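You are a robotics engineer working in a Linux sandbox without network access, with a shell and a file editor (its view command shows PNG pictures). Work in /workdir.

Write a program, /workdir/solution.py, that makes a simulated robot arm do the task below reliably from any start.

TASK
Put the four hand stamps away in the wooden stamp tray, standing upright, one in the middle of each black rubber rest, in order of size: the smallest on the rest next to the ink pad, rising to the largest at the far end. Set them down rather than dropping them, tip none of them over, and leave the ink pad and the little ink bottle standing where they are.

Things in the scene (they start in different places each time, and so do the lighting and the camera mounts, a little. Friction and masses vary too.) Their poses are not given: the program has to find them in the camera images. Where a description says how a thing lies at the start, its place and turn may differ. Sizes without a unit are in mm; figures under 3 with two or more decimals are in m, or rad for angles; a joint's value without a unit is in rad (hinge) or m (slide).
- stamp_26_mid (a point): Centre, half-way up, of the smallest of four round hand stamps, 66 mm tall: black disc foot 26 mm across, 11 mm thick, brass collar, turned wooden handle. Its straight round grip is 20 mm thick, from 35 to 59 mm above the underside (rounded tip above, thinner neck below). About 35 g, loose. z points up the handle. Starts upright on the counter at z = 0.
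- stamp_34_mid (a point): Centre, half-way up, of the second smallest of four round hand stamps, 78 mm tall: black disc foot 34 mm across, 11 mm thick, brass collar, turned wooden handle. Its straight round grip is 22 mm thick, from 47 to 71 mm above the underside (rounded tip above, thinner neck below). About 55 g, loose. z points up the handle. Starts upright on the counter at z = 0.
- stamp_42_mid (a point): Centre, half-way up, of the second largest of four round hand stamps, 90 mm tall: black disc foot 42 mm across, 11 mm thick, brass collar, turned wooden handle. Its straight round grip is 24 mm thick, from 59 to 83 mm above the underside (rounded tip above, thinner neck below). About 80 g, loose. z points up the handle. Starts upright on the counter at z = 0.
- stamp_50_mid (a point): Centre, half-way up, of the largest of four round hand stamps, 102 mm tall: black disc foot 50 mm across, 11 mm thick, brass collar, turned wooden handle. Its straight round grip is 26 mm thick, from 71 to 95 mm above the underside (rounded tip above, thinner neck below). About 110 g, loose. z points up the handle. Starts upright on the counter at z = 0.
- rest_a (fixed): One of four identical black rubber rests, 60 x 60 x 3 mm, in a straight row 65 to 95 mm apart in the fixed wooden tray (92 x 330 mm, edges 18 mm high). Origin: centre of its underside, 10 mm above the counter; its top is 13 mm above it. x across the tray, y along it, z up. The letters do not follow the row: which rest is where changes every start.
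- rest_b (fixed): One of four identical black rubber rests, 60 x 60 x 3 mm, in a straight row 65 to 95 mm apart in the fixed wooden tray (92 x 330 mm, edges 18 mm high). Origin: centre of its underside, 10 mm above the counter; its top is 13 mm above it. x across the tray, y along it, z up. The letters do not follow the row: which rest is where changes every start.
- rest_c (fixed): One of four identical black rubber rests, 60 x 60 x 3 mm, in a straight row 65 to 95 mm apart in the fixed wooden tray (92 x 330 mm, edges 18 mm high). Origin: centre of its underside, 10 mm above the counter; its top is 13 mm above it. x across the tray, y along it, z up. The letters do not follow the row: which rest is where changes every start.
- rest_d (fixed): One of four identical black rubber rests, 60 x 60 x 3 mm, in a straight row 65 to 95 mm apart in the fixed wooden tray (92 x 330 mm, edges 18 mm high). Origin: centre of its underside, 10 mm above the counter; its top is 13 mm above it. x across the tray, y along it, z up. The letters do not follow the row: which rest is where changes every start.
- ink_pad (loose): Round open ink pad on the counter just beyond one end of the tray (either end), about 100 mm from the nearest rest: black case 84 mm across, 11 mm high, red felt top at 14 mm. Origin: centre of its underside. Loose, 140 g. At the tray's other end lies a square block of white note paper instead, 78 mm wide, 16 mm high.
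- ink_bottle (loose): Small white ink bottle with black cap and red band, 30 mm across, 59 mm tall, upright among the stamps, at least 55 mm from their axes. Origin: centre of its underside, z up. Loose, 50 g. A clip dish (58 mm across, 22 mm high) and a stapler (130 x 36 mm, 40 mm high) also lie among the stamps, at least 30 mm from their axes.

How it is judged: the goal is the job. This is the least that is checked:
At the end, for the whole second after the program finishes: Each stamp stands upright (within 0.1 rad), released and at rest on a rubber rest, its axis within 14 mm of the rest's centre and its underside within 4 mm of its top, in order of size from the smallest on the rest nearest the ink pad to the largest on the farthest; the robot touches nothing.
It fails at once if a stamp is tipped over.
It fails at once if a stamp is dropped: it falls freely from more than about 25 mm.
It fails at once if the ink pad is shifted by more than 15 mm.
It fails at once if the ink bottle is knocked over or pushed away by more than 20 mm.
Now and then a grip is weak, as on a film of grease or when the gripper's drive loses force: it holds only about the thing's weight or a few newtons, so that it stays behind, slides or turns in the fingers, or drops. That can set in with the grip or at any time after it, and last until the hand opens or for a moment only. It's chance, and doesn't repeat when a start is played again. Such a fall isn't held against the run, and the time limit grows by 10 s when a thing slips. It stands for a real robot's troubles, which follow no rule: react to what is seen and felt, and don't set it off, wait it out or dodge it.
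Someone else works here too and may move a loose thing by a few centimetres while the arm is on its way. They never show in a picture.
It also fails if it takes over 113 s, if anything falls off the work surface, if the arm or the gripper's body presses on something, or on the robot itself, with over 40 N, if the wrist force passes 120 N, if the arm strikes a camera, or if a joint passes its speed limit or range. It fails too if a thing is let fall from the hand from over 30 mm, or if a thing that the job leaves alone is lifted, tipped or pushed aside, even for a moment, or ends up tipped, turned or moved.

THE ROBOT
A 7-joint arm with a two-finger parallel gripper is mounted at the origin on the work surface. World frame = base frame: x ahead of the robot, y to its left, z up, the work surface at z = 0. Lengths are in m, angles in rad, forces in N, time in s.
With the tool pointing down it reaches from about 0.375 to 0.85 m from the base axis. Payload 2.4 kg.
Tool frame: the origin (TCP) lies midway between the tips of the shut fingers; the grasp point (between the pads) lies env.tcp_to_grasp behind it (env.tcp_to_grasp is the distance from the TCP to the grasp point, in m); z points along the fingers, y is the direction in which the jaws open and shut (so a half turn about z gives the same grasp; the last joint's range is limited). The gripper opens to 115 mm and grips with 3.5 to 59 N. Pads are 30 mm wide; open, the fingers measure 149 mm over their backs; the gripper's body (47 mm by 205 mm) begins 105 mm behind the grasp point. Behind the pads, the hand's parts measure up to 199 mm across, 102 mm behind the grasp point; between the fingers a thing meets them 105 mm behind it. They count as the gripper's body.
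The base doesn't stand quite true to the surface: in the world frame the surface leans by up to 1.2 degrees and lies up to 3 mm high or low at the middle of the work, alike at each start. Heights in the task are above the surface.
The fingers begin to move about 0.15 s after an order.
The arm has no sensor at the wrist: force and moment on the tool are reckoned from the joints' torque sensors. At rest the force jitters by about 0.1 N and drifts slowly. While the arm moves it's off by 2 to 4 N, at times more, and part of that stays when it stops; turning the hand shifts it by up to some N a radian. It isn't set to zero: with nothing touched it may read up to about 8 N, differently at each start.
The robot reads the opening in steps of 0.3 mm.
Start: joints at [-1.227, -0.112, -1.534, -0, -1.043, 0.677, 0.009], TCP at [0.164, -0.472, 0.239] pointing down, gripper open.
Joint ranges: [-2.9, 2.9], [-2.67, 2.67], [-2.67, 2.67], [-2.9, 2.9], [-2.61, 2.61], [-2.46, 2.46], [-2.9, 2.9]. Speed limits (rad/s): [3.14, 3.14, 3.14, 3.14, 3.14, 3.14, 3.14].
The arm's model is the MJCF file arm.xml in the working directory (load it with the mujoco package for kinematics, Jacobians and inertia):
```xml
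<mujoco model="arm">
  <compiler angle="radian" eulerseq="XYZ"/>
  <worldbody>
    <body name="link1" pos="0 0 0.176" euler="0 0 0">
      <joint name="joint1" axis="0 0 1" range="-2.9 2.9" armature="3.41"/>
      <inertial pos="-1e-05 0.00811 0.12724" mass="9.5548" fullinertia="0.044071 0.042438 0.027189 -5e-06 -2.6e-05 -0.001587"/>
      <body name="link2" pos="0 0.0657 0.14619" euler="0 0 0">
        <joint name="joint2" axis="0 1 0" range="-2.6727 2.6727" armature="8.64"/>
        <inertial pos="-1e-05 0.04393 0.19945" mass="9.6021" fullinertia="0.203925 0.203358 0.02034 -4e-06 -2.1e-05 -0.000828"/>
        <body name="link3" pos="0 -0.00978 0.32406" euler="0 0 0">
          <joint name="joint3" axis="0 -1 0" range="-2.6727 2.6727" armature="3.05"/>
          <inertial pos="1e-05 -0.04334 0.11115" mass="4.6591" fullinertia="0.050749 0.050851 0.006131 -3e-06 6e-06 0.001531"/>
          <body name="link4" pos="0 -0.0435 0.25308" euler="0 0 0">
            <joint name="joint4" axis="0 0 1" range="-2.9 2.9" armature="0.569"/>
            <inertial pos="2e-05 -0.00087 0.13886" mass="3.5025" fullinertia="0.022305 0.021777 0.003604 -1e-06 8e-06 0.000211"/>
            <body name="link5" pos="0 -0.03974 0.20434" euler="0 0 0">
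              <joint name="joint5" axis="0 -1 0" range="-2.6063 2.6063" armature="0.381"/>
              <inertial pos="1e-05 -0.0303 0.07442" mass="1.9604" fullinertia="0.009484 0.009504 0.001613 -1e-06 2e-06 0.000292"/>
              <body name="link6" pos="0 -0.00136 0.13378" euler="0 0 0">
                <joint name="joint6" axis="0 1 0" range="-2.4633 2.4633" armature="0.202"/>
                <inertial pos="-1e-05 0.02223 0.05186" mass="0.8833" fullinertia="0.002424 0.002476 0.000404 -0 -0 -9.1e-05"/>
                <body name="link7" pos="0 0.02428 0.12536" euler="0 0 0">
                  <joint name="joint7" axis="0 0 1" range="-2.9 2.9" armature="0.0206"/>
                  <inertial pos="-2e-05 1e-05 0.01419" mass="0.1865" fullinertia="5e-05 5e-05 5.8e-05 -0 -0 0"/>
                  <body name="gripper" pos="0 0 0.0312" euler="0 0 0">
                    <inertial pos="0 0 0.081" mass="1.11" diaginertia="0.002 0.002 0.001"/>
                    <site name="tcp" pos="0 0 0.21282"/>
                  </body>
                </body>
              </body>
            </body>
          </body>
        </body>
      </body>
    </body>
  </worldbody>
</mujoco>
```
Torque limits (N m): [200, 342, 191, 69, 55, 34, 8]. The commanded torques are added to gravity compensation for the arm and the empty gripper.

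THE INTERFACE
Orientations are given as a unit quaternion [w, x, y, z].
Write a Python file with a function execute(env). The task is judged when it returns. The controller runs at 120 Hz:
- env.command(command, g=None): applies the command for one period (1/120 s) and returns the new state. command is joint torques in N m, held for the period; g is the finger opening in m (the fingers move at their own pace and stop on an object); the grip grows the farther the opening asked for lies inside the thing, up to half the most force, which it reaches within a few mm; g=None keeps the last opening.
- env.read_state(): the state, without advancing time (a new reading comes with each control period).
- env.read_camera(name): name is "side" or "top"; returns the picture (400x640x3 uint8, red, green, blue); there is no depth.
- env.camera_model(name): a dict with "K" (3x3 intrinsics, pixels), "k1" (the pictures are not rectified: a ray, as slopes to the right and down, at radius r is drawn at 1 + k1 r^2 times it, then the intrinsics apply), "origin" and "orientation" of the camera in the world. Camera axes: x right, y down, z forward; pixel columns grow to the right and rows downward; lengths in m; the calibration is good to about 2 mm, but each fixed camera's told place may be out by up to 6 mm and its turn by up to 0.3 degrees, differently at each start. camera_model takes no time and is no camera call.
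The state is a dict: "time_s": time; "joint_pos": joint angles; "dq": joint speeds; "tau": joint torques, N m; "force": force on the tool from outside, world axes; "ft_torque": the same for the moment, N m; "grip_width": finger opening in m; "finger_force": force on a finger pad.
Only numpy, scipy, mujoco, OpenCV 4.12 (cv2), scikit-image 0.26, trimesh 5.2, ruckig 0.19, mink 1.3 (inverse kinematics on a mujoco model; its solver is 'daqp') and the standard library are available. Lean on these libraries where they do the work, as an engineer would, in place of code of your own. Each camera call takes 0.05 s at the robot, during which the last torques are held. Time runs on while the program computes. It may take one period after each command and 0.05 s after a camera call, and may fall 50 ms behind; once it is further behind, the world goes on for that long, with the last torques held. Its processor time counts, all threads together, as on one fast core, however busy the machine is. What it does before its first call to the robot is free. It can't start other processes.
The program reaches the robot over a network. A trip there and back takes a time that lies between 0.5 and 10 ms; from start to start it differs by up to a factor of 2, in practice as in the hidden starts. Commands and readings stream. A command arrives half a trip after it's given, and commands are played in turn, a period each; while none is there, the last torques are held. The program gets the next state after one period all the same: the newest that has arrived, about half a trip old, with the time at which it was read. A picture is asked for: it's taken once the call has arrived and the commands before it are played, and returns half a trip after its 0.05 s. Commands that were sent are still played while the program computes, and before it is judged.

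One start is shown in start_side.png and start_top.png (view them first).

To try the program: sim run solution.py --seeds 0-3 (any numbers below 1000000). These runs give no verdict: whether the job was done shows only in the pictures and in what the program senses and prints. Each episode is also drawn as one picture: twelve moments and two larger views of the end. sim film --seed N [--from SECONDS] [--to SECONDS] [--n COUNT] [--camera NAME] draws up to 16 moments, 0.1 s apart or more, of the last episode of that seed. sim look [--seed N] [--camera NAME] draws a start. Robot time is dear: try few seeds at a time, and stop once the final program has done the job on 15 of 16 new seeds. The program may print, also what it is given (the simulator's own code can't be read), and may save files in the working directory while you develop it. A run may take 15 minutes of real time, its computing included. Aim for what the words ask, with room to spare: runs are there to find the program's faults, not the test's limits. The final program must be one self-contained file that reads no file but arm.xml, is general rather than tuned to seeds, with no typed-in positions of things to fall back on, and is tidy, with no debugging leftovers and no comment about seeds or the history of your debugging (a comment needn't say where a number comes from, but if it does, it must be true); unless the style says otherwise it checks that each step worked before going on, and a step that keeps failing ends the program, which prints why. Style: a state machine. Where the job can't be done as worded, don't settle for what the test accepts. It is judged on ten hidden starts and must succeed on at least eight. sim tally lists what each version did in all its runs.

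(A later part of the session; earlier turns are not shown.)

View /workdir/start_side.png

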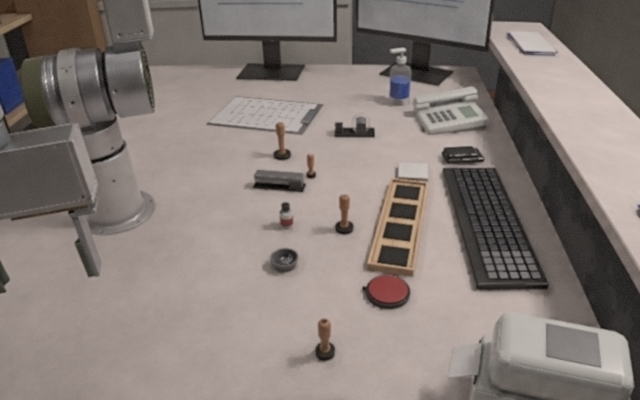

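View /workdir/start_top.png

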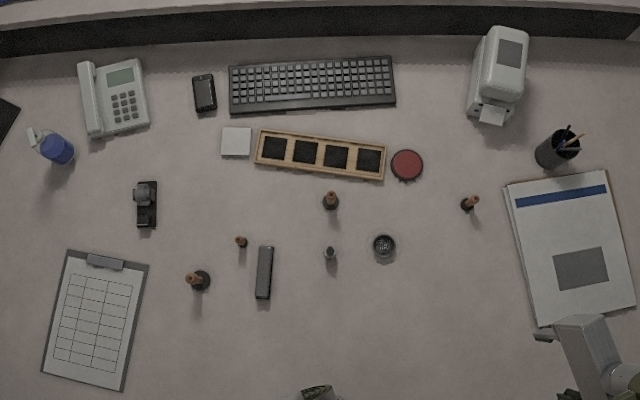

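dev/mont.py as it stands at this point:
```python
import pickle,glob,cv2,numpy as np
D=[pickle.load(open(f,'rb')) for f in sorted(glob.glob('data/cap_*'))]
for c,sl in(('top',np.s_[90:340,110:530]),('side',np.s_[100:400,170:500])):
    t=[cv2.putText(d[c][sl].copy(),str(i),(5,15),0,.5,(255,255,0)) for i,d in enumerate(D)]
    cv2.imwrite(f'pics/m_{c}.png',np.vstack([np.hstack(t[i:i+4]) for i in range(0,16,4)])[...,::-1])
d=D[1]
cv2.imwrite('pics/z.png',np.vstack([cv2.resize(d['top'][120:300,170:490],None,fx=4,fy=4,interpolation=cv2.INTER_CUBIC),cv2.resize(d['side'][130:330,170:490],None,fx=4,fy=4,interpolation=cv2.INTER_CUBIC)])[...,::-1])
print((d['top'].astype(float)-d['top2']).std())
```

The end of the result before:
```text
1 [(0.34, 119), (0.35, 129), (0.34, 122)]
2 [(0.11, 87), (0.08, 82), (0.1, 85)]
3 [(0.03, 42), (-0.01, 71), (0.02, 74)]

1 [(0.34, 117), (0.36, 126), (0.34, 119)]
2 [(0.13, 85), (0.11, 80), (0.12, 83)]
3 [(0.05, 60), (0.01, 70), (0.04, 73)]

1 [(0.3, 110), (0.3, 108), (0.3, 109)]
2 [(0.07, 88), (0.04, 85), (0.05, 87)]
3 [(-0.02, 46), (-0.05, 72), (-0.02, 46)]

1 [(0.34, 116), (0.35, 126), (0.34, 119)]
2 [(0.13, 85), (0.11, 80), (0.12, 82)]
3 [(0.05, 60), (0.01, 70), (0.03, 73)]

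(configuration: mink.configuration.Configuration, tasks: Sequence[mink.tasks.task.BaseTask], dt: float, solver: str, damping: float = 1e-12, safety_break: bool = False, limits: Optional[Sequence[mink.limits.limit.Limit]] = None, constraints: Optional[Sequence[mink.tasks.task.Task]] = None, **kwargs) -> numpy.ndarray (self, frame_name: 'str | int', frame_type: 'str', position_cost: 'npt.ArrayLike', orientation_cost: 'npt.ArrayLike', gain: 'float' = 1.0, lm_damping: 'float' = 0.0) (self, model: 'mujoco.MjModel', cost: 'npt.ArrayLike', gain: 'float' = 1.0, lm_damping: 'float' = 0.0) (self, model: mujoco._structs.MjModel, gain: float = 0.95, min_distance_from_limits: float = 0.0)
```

```bash
cd /workdir; cat > dev/part_vision.py <<'E'
"""Put four hand stamps on their rests in the stamp tray, in order of size.

Scene  finds the tray, the ink pad, the stamps and the clutter in two colour pictures.
Arm    follows Cartesian paths with a joint torque servo.
Job    is the state machine: survey, approach, grasp, carry, set down, retreat.
"""
from collections import deque, namedtuple
from enum import Enum, auto

import cv2
import mink
import mujoco
import numpy as np
import ruckig
from scipy import ndimage
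from scipy.interpolate import CubicSpline
from scipy.optimize import least_squares, linear_sum_assignment
from scipy.signal import find_peaks
from scipy.spatial.transform import Rotation
from skimage.graph import route_through_array

cv2.setNumThreads(1)

Size = namedtuple("Size", "name foot grip height")  # diameters and height, m
SIZES = (Size("26 mm stamp", 0.026, 0.020, 0.066), Size("34 mm stamp", 0.034, 0.022, 0.078),
         Size("42 mm stamp", 0.042, 0.024, 0.090), Size("50 mm stamp", 0.050, 0.026, 0.102))
FOOT_THICKNESS = 0.011
GRIP_BELOW_TIP = 0.019  # to the middle of the straight grip
REST_SIDE, REST_BOTTOM, REST_TOP = 0.060, 0.010, 0.013
TRAY_WIDTH, TRAY_LENGTH, TRAY_HEIGHT = 0.092, 0.330, 0.018
PAD_RADIUS, PAD_TOP, PAD_BEYOND_REST = 0.042, 0.014, 0.100
REACH = (0.375, 0.85)
UP = np.array([0.0, 0.0, 1.0])

CELL = 0.002  # of the maps of the counter
GRID = np.stack(np.meshgrid(np.arange(0.2, 0.9, CELL), np.arange(-0.6, 0.6, CELL), indexing="ij"), -1)


class Failure(Exception):
    """The job cannot go on."""


def unit(v):
    return v / np.linalg.norm(v)


def heading(angle):
    return np.array([np.cos(angle), np.sin(angle)])


def left_of(v):
    return np.array([-v[1], v[0]])


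def disc(radius):
    """Round structuring element; the radius is in cells."""
    side = 2 * int(round(radius)) + 1
    return cv2.getStructuringElement(cv2.MORPH_ELLIPSE, (side, side))


def grow(mask, radius):
    return cv2.dilate(mask.astype(np.uint8), disc(radius)) > 0


def cell_of(xy):
    index = np.round((np.asarray(xy) - GRID[0, 0]) / CELL).astype(int)
    return tuple(np.moveaxis(np.clip(index, 0, np.array(GRID.shape[:2]) - 1), -1, 0))


# ------------------------------------------------------------------ perception

class Camera:
    """A fixed camera, its latest picture and what it sees without the stamps."""

    def __init__(self, model):
        self.focal = np.diag(model["K"])[:2]
        self.centre = np.asarray(model["K"])[:2, 2]
        self.k1 = model["k1"]
        self.told_origin = np.asarray(model["origin"], float)
        self.told_turn = Rotation.from_quat(np.roll(model["orientation"], -1))
        self.correct(np.zeros(6))
        self.counter_colour = self.picture = self.background = self.known = None

    def correct(self, error):
        self.origin = self.told_origin + error[:3]
        self.axes = (Rotation.from_rotvec(error[3:]) * self.told_turn).as_matrix()

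    def project(self, points):
        local = (points - self.origin) @ self.axes
        slope = local[..., :2] / local[..., 2:]
        bend = 1 + self.k1 * np.minimum((slope ** 2).sum(-1, keepdims=True), 1.0)
        return slope * bend * self.focal + self.centre

    def take(self, rgb):
        """Keep a picture as (brightness, warmth, redness); the bare counter is (1, 0, 0)."""
        if self.counter_colour is None:
            small = cv2.resize(rgb, None, fx=0.25, fy=0.25, interpolation=cv2.INTER_AREA)
            small = cv2.medianBlur(cv2.morphologyEx(small, cv2.MORPH_CLOSE, disc(6)), 11)
            self.counter_colour = cv2.resize(cv2.blur(small.astype(np.float32), (5, 5)), rgb.shape[1::-1]) + 1
            self.background = np.zeros(rgb.shape, np.float32)
            self.background[..., 0] = 1
            self.known = np.ones(rgb.shape[:2], bool)
        mix = np.array([[0.3, 0.59, 0.11], [1, 0, -1], [1, -2, 1]], np.float32)
        self.picture = cv2.transform(rgb / self.counter_colour, mix)

    def sample(self, image, points):
        pixels = self.project(points).astype(np.float32)
        return cv2.remap(image, pixels, None, cv2.INTER_LINEAR)


class Window:
    """The part of a camera's picture round some points, in which shapes can be drawn."""
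    FINE = 4  # drawing is this much finer than the pixels

    def __init__(self, camera, points, margin):
        pixels = camera.project(points.reshape(-1, 3))
        limit = np.array(camera.picture.shape[1::-1])
        self.camera = camera
        self.low = np.clip(pixels.min(0) - margin, 0, limit - 8).astype(int)
        high = np.clip(pixels.max(0) + margin + 1, self.low + 8, limit).astype(int)
        self.size = high - self.low
        self.area = np.s_[self.low[1]:high[1], self.low[0]:high[0]]

    def draw(self, solids):
        """The share of each pixel that the given convex solids cover."""
        canvas = np.zeros(self.size[::-1] * self.FINE, np.uint8)
        for points in solids:
            fine = (self.camera.project(points.reshape(-1, 3)) - self.low + 0.5) * self.FINE - 0.5
            cv2.fillConvexPoly(canvas, cv2.convexHull(np.round(fine * 16).astype(np.int32)), 255, cv2.LINE_8, 4)
        return cv2.resize(canvas, tuple(self.size), interpolation=cv2.INTER_AREA).astype(np.float32) / 255


def blur(image, sigma):
    return cv2.GaussianBlur(image, (0, 0), sigma)


def regress(target, parts, weight):
    """The mix of the parts that is most like the target, and its coefficients."""
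    basis = np.stack([part.ravel() for part in parts], 1).astype(float)
    weighted = basis * weight.reshape(-1, 1)
    amounts = np.linalg.solve(weighted.T @ basis + 1e-3 * np.eye(len(parts)), weighted.T @ target.ravel())
    return (basis @ amounts).reshape(target.shape), amounts


def minimise(residual, count):
    """Fit drawn shapes to pictures. Parameters start at zero and are scaled to about 1 mm."""
    def slopes(x):
        return np.stack([(residual(x + step) - residual(x - step)) / 1.6 for step in 0.8 * np.eye(count)], 1)
    return least_squares(residual, np.zeros(count), slopes, x_scale=4.0, xtol=1e-2, ftol=1e-3, max_nfev=10)


class Stamp:
    """One stamp at one pose: the centre of its underside and the direction of its handle."""
    RING = np.stack([heading(a) for a in np.linspace(0, 2 * np.pi, 16, endpoint=False)])

    def __init__(self, size, base, axis):
        self.size, self.base, self.axis = size, base, axis

    @property
    def grip_point(self):
        return self.base + (self.size.height - GRIP_BELOW_TIP) * self.axis

    @property
    def tilt(self):
        return np.arccos(np.clip(self.axis[2], -1, 1))

    def rings(self):
        """Circles of the outline, from the foot up: foot, collar, neck, grip, tip."""
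        _, foot, grip, top = self.size
        heights = np.array([0, FOOT_THICKNESS, FOOT_THICKNESS, 0.024, top - 0.036, top - 0.031, top - 0.007, top])
        radii = 0.5 * np.array([foot, foot, 0.85 * grip, 0.62 * grip, 0.72 * grip, grip, grip, 0.5 * grip]) - 0.0003
        x, y, _ = self.axis
        u = unit(np.array([-y, x, 0.0])) if np.hypot(x, y) > 1e-6 else np.array([1.0, 0.0, 0.0])
        circle = self.RING @ np.array([u, np.cross(self.axis, u)])
        return self.base + heights[:, None, None] * self.axis + radii[:, None, None] * circle

    def masks(self, window):
        """Visible shares of the foot's rim, the foot's face and the handle."""
        rings = self.rings()
        foot = window.draw([rings[:2]])
        handle = window.draw([rings[2:4], rings[3:5], rings[4:]])
        if self.axis @ (window.camera.origin - self.base) > 0:
            face = window.draw([rings[1]])
            return (foot - face) * (1 - handle), face * (1 - handle), handle
        face = window.draw([rings[0]])
        return foot - face, face, handle * (1 - foot)


def silhouette(camera, stamps, margin):
    mask = np.zeros(camera.known.shape, bool)
    for stamp in stamps:
        window = Window(camera, stamp.rings(), margin + 1)
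        mask[window.area] |= grow(sum(stamp.masks(window)) > 0.3, margin)
    return mask


class StampView:
    """Compares drawn stamps with one window of a picture, leaving out what other stamps cover."""
    BRIGHTNESS_NOISE, WARMTH_NOISE = 0.07, 0.025
    BRIGHTNESS_BLUR, WARMTH_BLUR = 0.7, 1.6

    def __init__(self, camera, points, others):
        self.window = Window(camera, points, 9)
        area = self.window.area
        self.seen, self.behind = camera.picture[area], camera.background[area]
        self.weight = (camera.known & ~silhouette(camera, others, 2))[area].astype(np.float32)
        self.bare_cost = np.sum(self.mismatch(self.behind[..., 0], self.behind[..., 1], 0.0) ** 2)

    def mismatch(self, brightness, warmth, cover):
        shade = (self.seen[..., 0] - brightness) / self.BRIGHTNESS_NOISE
        shade *= np.where(shade < 0, 0.4 + 0.6 * cover, 1.0)  # a shadow may darken the background
        tint = (self.seen[..., 1] - warmth) / self.WARMTH_NOISE
        error = np.stack([shade, tint]) * self.weight
        return (error / (1 + (error / 2.5) ** 2) ** 0.25).ravel()

    def residual(self, stamp):
        masks = stamp.masks(self.window)
        rim, face, handle = (blur(mask, self.BRIGHTNESS_BLUR) for mask in masks)
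        cover = rim + face + handle
        rest = self.behind[..., 0] * (1 - cover)
        _, shades = regress(self.seen[..., 0] - rest, [rim, face, handle], self.weight * cover)
        shades = np.clip(shades, 0.1, 0.8)
        brightness = rest + shades[0] * rim + shades[1] * face + shades[2] * handle
        wood = blur(masks[2], self.WARMTH_BLUR)
        rest = self.behind[..., 1] * (1 - blur(sum(masks), self.WARMTH_BLUR))
        _, tint = regress(self.seen[..., 1] - rest, [wood], self.weight)
        return self.mismatch(brightness, rest + np.clip(tint[0], 0.09, 0.45) * wood, cover)

    def visible_share(self, stamp):
        cover = sum(stamp.masks(self.window))
        return (cover * self.weight).sum() / max(cover.sum(), 1.0)

    def evidence(self, stamp):
        """How much better the stamp explains the picture than the background does, per pixel of it."""
        cover = sum(stamp.masks(self.window))
        return (self.bare_cost - np.sum(self.residual(stamp) ** 2)) / max((cover * self.weight).sum(), 20.0)


class Scene:
    """What is known about the counter and the things on it."""
    MIN_EVIDENCE = 4.0

    def __init__(self, models):
        self.top, self.side = self.cameras = [Camera(model) for model in models]
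        self.plane = np.zeros(3)  # height at the middle of the work, slopes along x and y
        self.rests = None  # centres, from the ink pad on
        self.along = self.tray_centre = self.pad = None
        self.stamps = {}  # by size
        self.clutter = None  # map of heights above the counter

    # -- geometry

    @property
    def normal(self):
        return unit(np.array([-self.plane[1], -self.plane[2], 1.0]))

    def point(self, xy, height=0.0):
        """World point at a height above the counter."""
        xy = np.asarray(xy)
        z = self.plane[0] + (xy - (0.55, 0.0)) @ self.plane[1:] + height
        return np.concatenate([xy, z[..., None]], -1)

    def height_of(self, points):
        return points[..., 2] - self.point(points[..., :2])[..., 2]

    def in_tray(self, xy, margin=0.0):
        offset = xy - self.tray_centre
        return ((np.abs(offset @ self.along) < TRAY_LENGTH / 2 + margin)
                & (np.abs(offset @ left_of(self.along)) < TRAY_WIDTH / 2 + margin))

    def box(self, centre, length, width, heights):
        corners = centre + np.array([[1, 1], [1, -1], [-1, -1], [-1, 1]]) @ np.array(
            [self.along * length / 2, left_of(self.along) * width / 2])
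        return np.concatenate([self.point(corners, height) for height in heights])

    def standing(self, size, xy):
        return Stamp(size, self.point(xy, REST_TOP if self.in_tray(xy) else 0.0), self.normal)

    def others(self, size):
        return [stamp for stamp in self.stamps.values() if stamp.size != size]

    # -- tray and ink pad

    def find_tray(self):
        """The tray is the big wooden outline, the rests are its dark patches, the pad is the red disc."""
        brightness, warmth, redness = cv2.split(self.top.sample(self.top.picture, self.point(GRID, REST_TOP)))
        red = cv2.morphologyEx((blur(redness, 2) > 0.3 * np.maximum(warmth, 0.15)).astype(np.uint8),
                               cv2.MORPH_OPEN, disc(0.022 / CELL))
        wood = ndimage.binary_fill_holes(cv2.morphologyEx(
            ((warmth > 0.07) & ~grow(red, 4)).astype(np.uint8), cv2.MORPH_CLOSE, disc(3)))
        labels, count = ndimage.label(cv2.morphologyEx(wood.astype(np.uint8), cv2.MORPH_OPEN, disc(0.03 / CELL)))
        if not count:
            raise Failure("the tray is not to be seen")
        outline = GRID[labels == 1 + np.argmax(np.bincount(labels.ravel())[1:])]
        self.tray_centre = outline.mean(0)
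        self.along = np.linalg.eigh(np.cov(outline.T))[1][:, 1]

        steps = np.arange(-0.18, 0.18, CELL)
        strip = (self.tray_centre + steps[:, None, None] * self.along
                 + np.linspace(-0.02, 0.02, 15)[:, None] * left_of(self.along))
        profile = ndimage.uniform_filter1d(brightness[cell_of(strip)].mean(1), int(REST_SIDE / CELL))
        peaks, _ = find_peaks(-profile, distance=0.05 / CELL)
        if len(peaks) < 4:
            raise Failure("fewer than four rests are to be seen")
        rests = self.tray_centre + steps[np.sort(peaks[np.argsort(profile[peaks])[:4]]), None] * self.along

        spots = GRID[red > 0]
        ends = (rests[0] - PAD_BEYOND_REST * self.along, rests[-1] + PAD_BEYOND_REST * self.along)
        near = [spots[np.linalg.norm(spots - end, axis=1) < 0.09] for end in ends]
        if len(near[1]) > len(near[0]):
            rests, near, self.along = rests[::-1], near[::-1], -self.along
        if len(near[0]) * CELL ** 2 < 0.3 * np.pi * PAD_RADIUS ** 2:
            raise Failure("no ink pad is to be seen at either end of the tray")
        self.pad = near[0].mean(0)
        self.rests = np.array([self.fit_rest(self.top, xy) for xy in rests])
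        self.along = unit(self.rests[-1] - self.rests[0])
        gaps = np.linalg.norm(np.diff(self.rests, axis=0), axis=1)
        if gaps.min() < 0.060 or gaps.max() > 0.100:
            raise Failure("the rests that were found are not spaced as they should be")

    def fit_rest(self, camera, xy):
        def solid(shift, side=REST_SIDE):
            return self.box(xy + shift / 1000, side, side, (REST_BOTTOM, REST_TOP))

        def residual(shift):
            rubber = blur(window.draw([solid(shift)]), StampView.BRIGHTNESS_BLUR)
            drawn, _ = regress(seen, [rubber, 1 - rubber], weight)
            return ((seen - drawn) * weight).ravel()

        window = Window(camera, solid(np.zeros(2)), 10)
        seen = camera.picture[window.area][..., 0]
        clear = ~silhouette(camera, self.stamps.values(), 2)[window.area]
        for _ in range(3):
            weight = window.draw([solid(np.zeros(2), REST_SIDE + 0.009)]) * clear
            xy = xy + minimise(residual, 2).x / 1000
        return xy

    def mask_tray(self):
        """Until the empty tray and the pad have been seen, their pixels tell nothing about a stamp."""
        solids = [self.box(self.tray_centre, TRAY_LENGTH, TRAY_WIDTH, (0, TRAY_HEIGHT)),
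                  np.array([self.point(self.pad + PAD_RADIUS * Stamp.RING, h) for h in (0, PAD_TOP)])]
        for camera in self.cameras:
            camera.known[:] = True
            for solid in solids:
                window = Window(camera, solid, 6)
                camera.known[window.area] &= ~grow(window.draw([solid]) > 0.5, 3)

    def calibrate(self):
        """Adjust the camera poses and the counter's plane until both cameras agree."""
        marks = [([self.fit_rest(camera, xy) for camera in self.cameras], REST_TOP) for xy in self.rests]
        for stamp in self.stamps.values():
            views = self.views([stamp], self.others(stamp.size))
            if min(view.visible_share(stamp) for view in views) > 0.7:
                fits = [self.fit_standing(stamp, [view])[0] for view in views]
                marks.append(([fit.grip_point[:2] for fit in fits], self.height_of(fits[0].grip_point)))
        places, heights = np.array([m[0] for m in marks]), np.array([m[1] for m in marks])
        pixels = [camera.project(self.point(places[:, i], heights)) for i, camera in enumerate(self.cameras)]
        spread = np.r_[np.tile([0.003] * 3 + [0.0025] * 3, 2), 0.002, 0.012, 0.012]

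        def residual(x):
            error = x[:15] * spread
            self.top.correct(error[:6])
            self.side.correct(error[6:12])
            self.plane = error[12:]
            points = self.point(places[:, 0] + x[15:].reshape(-1, 2) / 1000, heights)
            miss = np.ravel([camera.project(points) - seen for camera, seen in zip(self.cameras, pixels)]) / 0.3
            return np.r_[miss / (1 + (miss / 2) ** 2) ** 0.25, x[:15]]

        best = least_squares(residual, np.zeros(15 + 2 * len(marks)), ftol=1e-3).x
        residual(best)
        rests = places[:4, 0] + best[15:23].reshape(-1, 2) / 1000
        shift = (rests - self.rests).mean(0)
        self.rests, self.tray_centre, self.pad = rests, self.tray_centre + shift, self.pad + shift
        self.stamps = {size: self.standing(size, s.base[:2] + shift) for size, s in self.stamps.items()}

    # -- stamps

    def views(self, stamps, others):
        return [StampView(camera, np.array([s.rings() for s in stamps]), others) for camera in self.cameras]

    def fit_standing(self, start, views):
        """Slide an upright stamp to where it matches best. Returns it and how much it explains."""
        def pose(x):
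            return self.standing(start.size, start.base[:2] + x / 1000)
        return self.fit(pose, 2, views)

    def fit_free(self, start, views):
        """The same for a stamp that may lean or lie."""
        half = start.size.height / 2
        across = np.linalg.svd(start.axis[None])[2][1:]

        def pose(x):
            axis = unit(start.axis + x[3:] @ across / 1000 / half)
            return Stamp(start.size, start.base + half * (start.axis - axis) + x[:3] / 1000, axis)
        return self.fit(pose, 5, views)

    @staticmethod
    def fit(pose, count, views):
        result = minimise(lambda x: np.concatenate([view.residual(pose(x)) for view in views]), count)
        return pose(result.x), sum(view.bare_cost for view in views) - 2 * result.cost

    def sightings(self):
        """Places where the top camera sees wood that no known stamp explains, strongest first."""
        change = np.abs(self.top.picture[..., 1] - self.top.background[..., 1])
        change *= self.top.known & ~silhouette(self.top, self.stamps.values(), 4)
        change = self.top.sample(change, self.point(GRID, 0.03))
        distance = np.linalg.norm(GRID, axis=-1)
        change *= (distance > REACH[0] - 0.08) & (distance < REACH[1] + 0.03)
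        labels, count = ndimage.label(grow(blur(change, 1.5) > 0.06, 2))
        mass = ndimage.sum(change, labels, np.arange(1, count + 1))
        return [np.average(GRID[labels == i + 1], 0, change[labels == i + 1])
                for i in np.argsort(-mass)[:6] if mass[i] > 2]

    def explain(self, spot, sizes, may_lie):
        """The best pose of each size for a sighting, each with how much it explains."""
        def seen_at(height):
            origin = self.top.origin
            return origin[:2] + (spot - origin[:2]) * (origin[2] - height) / (origin[2] - 0.03)

        def best_start(starts, count):
            return sorted(starts, key=lambda s: sum(np.sum(view.residual(s) ** 2) for view in views))[:count]

        shifts = [np.zeros(2)] + [radius * heading(a) for radius in ((0.008, 0.018) if may_lie else (0.008,))
                                  for a in np.arange(6) * np.pi / 3]
        upright = {size: [self.standing(size, seen_at(0.62 * size.height) + shift) for shift in shifts]
                   for size in sizes}
        lying = {size: [] for size in sizes}
        for size in sizes if may_lie else ():
            for angle in np.arange(16) * np.pi / 8:
                axis = unit(np.r_[heading(angle), (size.grip - size.foot) / 2 / (size.height - 0.018)])
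                base = self.standing(size, seen_at(0.015) - 0.62 * size.height * axis[:2]).base
                lying[size].append(Stamp(size, base + UP * size.foot / 2, axis))
        views = self.views([s for size in sizes for s in upright[size] + lying[size]], self.stamps.values())
        found = []
        for size in sizes:
            stamp, gain = self.fit_standing(best_start(upright[size], 1)[0], views)
            if may_lie:
                fits = [self.fit_free(start, views) for start in [stamp] + best_start(lying[size], 2)]
                free, free_gain = max(fits, key=lambda fit: fit[1])
                if free_gain > gain + 0.15 * abs(gain):
                    stamp, gain = self.fit_free(free, views)
            found.append((stamp, gain))
        return found

    def search(self, may_lie):
        """Look for the stamps that are not accounted for."""
        missing = [size for size in SIZES if size not in self.stamps]
        table = [self.explain(spot, missing, may_lie) for spot in self.sightings()] if missing else []
        if table:
            gains = [[max(gain, 0.0) for _, gain in row] for row in table]
            for row, column in zip(*linear_sum_assignment(gains, maximize=True)):
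                self.stamps[missing[column]] = table[row][column][0]

    def confirm(self):
        """Refit every stamp where it is thought to be; forget those that are not there."""
        for size, stamp in list(self.stamps.items()):
            views = self.views([stamp], self.others(size))
            upright = np.allclose(stamp.axis, self.normal)
            stamp, _ = (self.fit_standing if upright else self.fit_free)(stamp, views)
            if all(view.evidence(stamp) > self.MIN_EVIDENCE for view in views if view.visible_share(stamp) > 0.3):
                self.stamps[size] = stamp
            else:
                del self.stamps[size]

    def survey(self):
        """Bring everything up to date from the latest pictures. True if all stamps were found."""
        if self.rests is None:
            self.find_tray()
            self.mask_tray()
            self.search(may_lie=False)
            self.calibrate()
            self.mask_tray()
        self.confirm()
        if len(self.stamps) < len(SIZES):
            self.search(may_lie=True)
            self.confirm()
        if len(self.stamps) < len(SIZES):
            return False
        for camera in self.cameras:
            bare = ~silhouette(camera, self.stamps.values(), 4)
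            camera.background[bare] = camera.picture[bare]
            camera.known |= bare
        self.map_clutter()
        return True

    def is_unmoved(self, stamp):
        """Whether the side camera still sees the stamp where it was surveyed."""
        view = StampView(self.side, stamp.rings(), self.others(stamp.size))
        if view.visible_share(stamp) < 0.2:
            return True
        now, _ = self.fit_standing(stamp, [view])
        drift = np.linalg.norm(self.side.project(now.grip_point) - self.side.project(stamp.grip_point))
        return drift < 1.8 and view.evidence(now) > self.MIN_EVIDENCE

    # -- obstacles

    def map_clutter(self):
        """Visual hull of the dark things other than stamps: space that looks dark to both cameras."""
        dark = []
        for camera in self.cameras:
            mask = (blur(camera.picture[..., 0], 0.7) < 0.74).astype(np.float32)
            if camera is self.top:
                mask[silhouette(camera, self.stamps.values(), 2)] = 0
            dark.append(mask)
        coarse = GRID[::2, ::2]
        hull = np.zeros(coarse.shape[:2], np.float32)
        for height in np.arange(0.012, 0.07, 0.008):
            points = self.point(coarse, height)
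            filled = np.minimum(*(camera.sample(mask, points) for camera, mask in zip(self.cameras, dark))) > 0.5
            hull[filled] = height + 0.004
        hull = cv2.resize(hull, GRID.shape[1::-1], interpolation=cv2.INTER_NEAREST)
        hull[self.in_tray(GRID, 0.002)] = TRAY_HEIGHT
        hull[np.linalg.norm(GRID - self.pad, axis=-1) < PAD_RADIUS + 0.004] = PAD_TOP
        self.clutter = cv2.dilate(hull, disc(2))

    def obstacles(self, size):
        """Map of the heights of everything but the stamp of this size."""
        heights = self.clutter.copy()
        for stamp in self.others(size):
            rings = stamp.rings()
            for part in (rings[:2], rings[2:]):
                points = part.reshape(-1, 3)
                mask = np.zeros(heights.shape, np.uint8)
                cv2.fillConvexPoly(mask, cv2.convexHull(np.stack(cell_of(points[:, :2])[::-1], 1).astype(np.int32)), 1)
                heights = np.maximum(heights, mask * np.float32(self.height_of(points).max()))
        return heights
E
cat > dev/tv.py <<'E'
import pickle,glob,cv2,numpy as np,time,sys
from part_vision import *
np.set_printoptions(precision=1,suppress=True,linewidth=200)
D=[pickle.load(open(f,'rb')) for f in sorted(glob.glob('data/cap_*'))]
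T=[];Hm=[];P=[]
for i,d in enumerate(D):
    t=time.process_time()
    S=Scene([d['top_m'],d['side_m']]); S.top.take(d['top']); S.side.take(d['side'])
    try: ok=S.survey()
    except Failure as e: print(i,e); continue
    t=time.process_time()-t; P.append(S.plane)
    print(i,ok,round(t,2),'plane',S.plane*1000,'cam',np.r_[S.top.origin-S.top.told_origin,S.side.origin-S.side.told_origin]*1000,'gaps',np.linalg.norm(np.diff(S.rests,axis=0),axis=1)*1000)
    for z in SIZES:
        if z not in S.stamps: continue
        s=S.stamps[z]; V=S.views([s,S.standing(SIZES[3],s.base[:2])],S.others(z))
        g=np.array([S.fit_standing(S.standing(k,s.base[:2]),V)[1] for k in SIZES])
        print('   ',z.foot,s.base[:2]*1000,'tilt%.2f'%s.tilt,'ev',np.array([v.evidence(s) for v in V]),'vis',np.array([v.visible_share(s) for v in V]),'d',np.ravel([S.fit_standing(s,[v])[0].base[:2]-s.base[:2] for v in V])*1000,'g',(g/g.max()*100).round())
    if ok:
        h=S.obstacles(None)[::-1,::-1]; im=cv2.applyColorMap((h/.1*255).clip(0,255).astype(np.uint8),cv2.COLORMAP_TURBO)[50:320,60:540]; Hm.append(cv2.putText(im.copy(),str(i),(5,15),0,.5,(255,255,255)))
print(np.mean(P,0)*1000,np.std(P,0)*1000)
Hm+=[Hm[0]*0]*(-len(Hm)%4)
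cv2.imwrite('pics/z.png',np.vstack([np.hstack(Hm[i:i+4]) for i in range(0,len(Hm),4)]))
E
OMP_NUM_THREADS=1 python dev/tv.py
```

```text
0 True 5.84 plane [-0.1 -5.6 -8.5] cam [-0.4  0.5 -1.2  0.4 -0.5  1.4] gaps [82.2 80.  79.7]
    0.026 [ 335.5 -273.7] tilt0.01 ev [18.3 17.4] vis [1. 1.] d [-0.2 -0.5  0.   0. ] g [100.  55.   4. -29.]
    0.034 [484.  52.] tilt0.01 ev [16.8 13.9] vis [1. 1.] d [ 0.2  0.2  0.2 -0.7] g [ 81. 100.  63.  27.]
    0.042 [442.7 -92.3] tilt0.01 ev [15.4 15.1] vis [1. 1.] d [ 0.2 -0.   0.   0. ] g [ 58.  81. 100.  66.]
    0.05 [540.1 309. ] tilt0.01 ev [13.2 13.8] vis [1. 1.] d [ 0.1  0.3  0.1 -2. ] g [ 43.  62.  84. 100.]
1 True 5.51 plane [-1.5 13.1 -4.9] cam [ 1.2 -1.3 -0.3 -1.2  1.4  3.6] gaps [73.1 90.6 73.5]
    0.026 [452.3 -45.2] tilt0.01 ev [13.3 13.7] vis [1.  0.8] d [-0.1  0.2  0.2 -0.6] g [100.  60.  13. -29.]
    0.034 [472.1 341.2] tilt0.01 ev [12.7 13.1] vis [1. 1.] d [-0.2 -0.   0.5 -1.4] g [ 81. 100.  59.  15.]
    0.042 [477.8  50.6] tilt0.01 ev [13.8 13.1] vis [1. 1.] d [ 0.   0.2  0.2 -1.3] g [ 54.  81. 100.  58.]
    0.05 [ 479.5 -178.2] tilt0.01 ev [13.5 12.3] vis [1.  0.9] d [-0.4  0.5  0.1 -0.6] g [ 46.  64.  86. 100.]
2 True 5.34 plane [ -0.2 -15.6  -2.8] cam [-1.1 -0.3 -0.8  1.1  0.3  1.2] gaps [86.9 68.2 81. ]
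    0.026 [581.8   8. ] tilt0.02 ev [16.3 14.5] vis [1. 1.] d [-0.8  0.5  0.2 -0.9] g [100.  45.  -6. -43.]
    0.034 [ 543.3 -101.3] tilt0.02 ev [15.8 14.3] vis [1. 1.] d [-0.3  0.2  0.1 -0.3] g [ 82. 100.  52.   3.]
    0.042 [ 404.4 -154.3] tilt0.02 ev [13.2 11.6] vis [1. 1.] d [ 0.3 -0.2 -0.   0. ] g [ 56.  78. 100.  54.]
    0.05 [468.9 299.6] tilt0.02 ev [13.1 12.8] vis [1. 1.] d [ 0.3  0.4 -0.1 -0. ] g [ 48.  65.  87. 100.]
3 True 4.44 plane [ -0.2  -9.9 -14.5] cam [ 0.7  0.5 -1.9 -0.7 -0.5  2.5] gaps [76.2 85.2 82.8]
    0.026 [438.2 306.4] tilt0.02 ev [12.6 10. ] vis [1. 1.] d [ 0.   0.   0.2 -1.4] g [100.  54.  20. -19.]
    0.034 [ 380.  -322.8] tilt0.02 ev [12.6 12.9] vis [1. 1.] d [-0.3 -1.1  0.   0. ] g [ 77. 100.  61.   9.]
    0.042 [514.1  16.9] tilt0.02 ev [11.5 10.9] vis [1. 1.] d [ 0.2  0.2 -0.1 -0.5] g [ 55.  83. 100.  68.]
    0.05 [ 425.8 -143.1] tilt0.02 ev [11.9 12. ] vis [1. 1.] d [ 0.  0. -0.  0.] g [ 42.  59.  83. 100.]
4 True 3.23 plane [-0.1 -7.9 -3.5] cam [ 0.4  0.3  0.1 -0.4 -0.3 -0. ] gaps [74.3 79.4 87.1]
    0.026 [513.2 -50.2] tilt0.01 ev [12.7 11.5] vis [1. 1.] d [ 0.1  0.1 -0.  -1.1] g [100.  45.  -9. -51.]
    0.034 [461.1  30.4] tilt0.01 ev [12.2 11.3] vis [1. 1.] d [ 0.   0.  -0.3  1.1] g [ 75. 100.  69.  34.]
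    0.042 [ 531.3 -312.1] tilt0.01 ev [13.3 10.5] vis [1. 1.] d [-0.3  0.1  0.   0. ] g [ 54.  76. 100.  55.]
    0.05 [550.3 333.1] tilt0.01 ev [11.5 10.9] vis [1. 1.] d [ 0.1  0.3 -0.1 -2.7] g [ 45.  64.  88. 100.]
5 True 3.54 plane [-0.1 -2.9 -7.9] cam [ 1.   0.5 -0.7 -1.  -0.5  0.8] gaps [73.9 89.7 70.4]
    0.026 [478.9  39. ] tilt0.01 ev [12.9 13.6] vis [1. 1.] d [-0.9 -0.   0.1  0.1] g [100.  52.   8. -24.]
    0.034 [501.9 401.3] tilt0.01 ev [13.7 13.4] vis [1. 1.] d [-0.2 -0.1  0.3 -1.4] g [ 83. 100.  62.  18.]
    0.042 [556.1 -90.3] tilt0.01 ev [13.5 20.5] vis [1.  0.4] d [ 0.1 -0.   0.   0. ] g [ 46.  75. 100.  55.]
    0.05 [ 557.9 -169.4] tilt0.01 ev [12.5 11.9] vis [1.  0.6] d [ 0.3 -0.7 -0.2  0.9] g [ 55.  69.  87. 100.]
6 True 3.97 plane [  0.2 -11.9  -9. ] cam [-0.5 -0.1 -0.4  0.5  0.1 -0.1] gaps [75.  79.2 85.6]
    0.026 [552.7  90.7] tilt0.01 ev [11.8  9.2] vis [1. 1.] d [-0.1  0.1  0.  -0.5] g [100.  48.  -3. -53.]
    0.034 [427.2 291.3] tilt0.01 ev [12.   9.6] vis [1. 1.] d [0.1 0.1 0.  0. ] g [ 78. 100.  68.  38.]
    0.042 [ 525.6 -317.5] tilt0.01 ev [11.6 11.9] vis [1. 1.] d [-0.1 -0.3  0.   0. ] g [ 54.  77. 100.  69.]
    0.05 [ 509.9 -120.2] tilt0.01 ev [11.9 11.1] vis [1. 1.] d [ 0.1 -0.1  0.   0. ] g [ 41.  58.  80. 100.]
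7 True 4.0 plane [-0.3 -9.8 -4.7] cam [ 0.8 -1.2  1.3 -0.8  1.2 -0.7] gaps [82.9 82.6 81.8]
    0.026 [364.3 264.9] tilt0.01 ev [13.7  9.8] vis [1. 1.] d [ 0.5  0.6 -0.5 -0.3] g [100.  70.  41.   2.]
    0.034 [442.7  76. ] tilt0.01 ev [14.9 12.7] vis [1. 1.] d [ 0.5  0.2 -0.3  0.1] g [ 76. 100.  80.  52.]
    0.042 [ 458.9 -114.6] tilt0.01 ev [12.  10.5] vis [1. 1.] d [-0.2  0.2  0.  -0.1] g [ 55.  80. 100.  62.]
    0.05 [ 485.3 -259.6] tilt0.01 ev [12.6 10.9] vis [1. 1.] d [-0.  -0.2 -0.2  0.9] g [ 45.  61.  83. 100.]
8 True 9.45 plane [ -0.5 -13.3 -11.5] cam [-0.1 -0.5 -0.9  0.1  0.5  2. ] gaps [85.2 76.4 81.4]
    0.026 [ 512.8 -144.6] tilt0.02 ev [13.9 12.3] vis [1. 1.] d [-0.4  0.3  0.1 -0. ] g [100.  59.  16. -15.]
    0.034 [529.1 181.6] tilt0.02 ev [14.6 12. ] vis [1. 1.] d [-0.   0.   0.1 -0.4] g [ 78. 100.  64.  25.]
    0.042 [ 426.7 -191.1] tilt0.02 ev [12.5 11. ] vis [1. 1.] d [ 0.1 -0.1 -0.1  0.3] g [ 54.  77. 100.  64.]
    0.05 [397.4 239.1] tilt0.02 ev [12.4 10.9] vis [1. 1.] d [ 0.3  0.2  0.  -1.3] g [ 44.  61.  81. 100.]
9 True 5.25 plane [  0.  -13.1  -4.6] cam [-2.2 -0.3 -1.3  2.2  0.3  1.2] gaps [79.7 84.5 74.3]
    0.026 [458.8 156.6] tilt0.01 ev [13.5  9.3] vis [1. 1.] d [ 0.2  0.3  0.  -0.2] g [100.  59.  18. -24.]
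    0.034 [463.8 283.5] tilt0.01 ev [12.   8.6] vis [1. 1.] d [ 0.1  0.1 -0.   0. ] g [ 78. 100.  65.  24.]
    0.042 [ 490.5 -377.7] tilt0.01 ev [13.7  8.3] vis [1. 1.] d [-0.2 -0.6  0.1  0. ] g [ 57.  78. 100.  58.]
    0.05 [418.6 -62.4] tilt0.01 ev [12.2  8.5] vis [1. 1.] d [ 0.5 -0.1 -0.1  0.1] g [ 42.  56.  78. 100.]
10 True 11.14 plane [  0.8 -11.1  -7.6] cam [ 0.1  1.1 -0.5 -0.1 -1.2 -1.2] gaps [91.1 77.2 80.4]
    0.026 [486.7 141.1] tilt0.01 ev [12.5  7.1] vis [1. 1.] d [ 0.4  0.1 -0.2 -0.7] g [100.  71.  30. -18.]
    0.034 [330.2 289. ] tilt0.01 ev [10.6  7.9] vis [1. 1.] d [ 0.4 -0.1 -0.9  0.9] g [ 79. 100.  75.  38.]
    0.042 [ 426.5 -159.6] tilt0.01 ev [11.8  6.7] vis [1. 1.] d [ 0.1 -0.5 -0.1  0.1] g [ 56.  80. 100.  61.]
    0.05 [ 418.5 -274.6] tilt0.01 ev [12.5  5.9] vis [1. 1.] d [ 0.1 -0.6 -0.1  0.6] g [ 44.  59.  79. 100.]
11 True 4.72 plane [  0.  -10.   -7.8] cam [ 1.5 -0.3  0.9 -1.5  0.3 -1. ] gaps [83.2 75.6 76.6]
    0.026 [ 463.6 -104.5] tilt0.01 ev [14.7 11.4] vis [1. 1.] d [0.  0.  0.  0.2] g [100.  60.  32.   6.]
    0.034 [430.1 267.5] tilt0.01 ev [16.7 10.2] vis [1.  0.9] d [ 0.2  0.2 -0.3 -0.3] g [ 78. 100.  75.  47.]
    0.042 [ 435.6 -278.7] tilt0.01 ev [13.5 10.4] vis [1. 1.] d [ 0.  -0.2 -0.2  0.5] g [ 57.  78. 100.  71.]
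    0.05 [459.1  77.9] tilt0.01 ev [13.3 13. ] vis [1. 1.] d [ 0.5  0.2 -0.5  0.4] g [ 47.  65.  86. 100.]
12 True 4.56 plane [ 0.  -7.  -7.7] cam [-1.2 -0.4 -0.2  1.2  0.4  0.1] gaps [88.7 72.5 88.6]
    0.026 [376.6 354.9] tilt0.01 ev [18.6 19.1] vis [1. 1.] d [ 0.5  0.4 -0.5 -0.1] g [100.  71.  41.  10.]
    0.034 [550.5 -47.8] tilt0.01 ev [14.9 19.9] vis [1. 1.] d [-0.5 -0.   0.2 -0. ] g [ 85. 100.  62.  19.]
    0.042 [512.3  44.7] tilt0.01 ev [15.3 19.1] vis [1. 1.] d [0.4 0.1 0.  0. ] g [ 59.  82. 100.  70.]
    0.05 [ 356.6 -295. ] tilt0.01 ev [11.3 18.7] vis [1. 1.] d [ 0.2 -0.4  0.  -0. ] g [ 48.  63.  83. 100.]
13 True 4.81 plane [ -0.  -15.   -7.9] cam [-2.2 -0.6 -0.5  2.2  0.6  0.5] gaps [80.7 73.4 76.2]
    0.026 [ 379.9 -372.2] tilt0.02 ev [12.4 14.2] vis [1. 1.] d [ 0.2 -0.7 -0.   0.1] g [100.  61.   7. -36.]
    0.034 [490.7 -62.8] tilt0.02 ev [10.3 13.1] vis [1. 1.] d [0.  0.  0.2 0.2] g [ 75. 100.  62.  23.]
    0.042 [521.9 288.9] tilt0.02 ev [ 8.4 10.9] vis [1. 1.] d [-0.1 -0.   0.   0. ] g [ 55.  80. 100.  79.]
    0.05 [495.3  98.6] tilt0.02 ev [10.  12.2] vis [1. 1.] d [ 0.8  0.6 -0.1 -0.4] g [ 45.  61.  82. 100.]
14 True 3.68 plane [ -1.  -12.5  -6.4] cam [ 0.2 -1.  -1.4 -0.2  1.   3.7] gaps [80.6 82.5 78.8]
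    0.026 [423.9  -1.3] tilt0.01 ev [11.5 14.9] vis [1. 1.] d [-0.7  0.2  0.3 -0.7] g [100.  57.  22.  -8.]
    0.034 [432.6 110.4] tilt0.01 ev [12.6 11.7] vis [1.  0.5] d [ 0.4  0.5  0.1 -0.9] g [ 79. 100.  51.  23.]
    0.042 [ 421.8 -339.8] tilt0.01 ev [11.5 14.5] vis [1. 1.] d [ 0. -0.  0.  0.] g [ 55.  78. 100.  66.]
    0.05 [405.2 192.7] tilt0.01 ev [12.8 15.8] vis [1.  0.7] d [ 0.1  0.2  0.2 -1.4] g [ 39.  56.  80. 100.]
15 True 3.2 plane [ -0.2 -12.8 -10.3] cam [-0.  -0.5 -0.8  0.   0.5  1.3] gaps [71.3 79.6 90.5]
    0.026 [366.8 204.4] tilt0.02 ev [10.4 16.4] vis [1. 1.] d [ 0.   0.   0.2 -0.6] g [100.  61.  22. -15.]
    0.034 [ 481.4 -354.5] tilt0.02 ev [ 9.2 15.9] vis [1. 1.] d [ 0.2 -0.2  0.   0. ] g [ 76. 100.  62.   9.]
    0.042 [ 410.3 -107.4] tilt0.02 ev [ 9.3 15.9] vis [1. 1.] d [ 0. -0.  0.  0.] g [ 57.  81. 100.  64.]
    0.05 [522.2 131.5] tilt0.02 ev [10.3 17.1] vis [1. 1.] d [ 0.   0.  -0.  -0.3] g [ 46.  64.  86. 100.]
[-0.2 -9.1 -7.5] [0.5 6.6 2.9]
```

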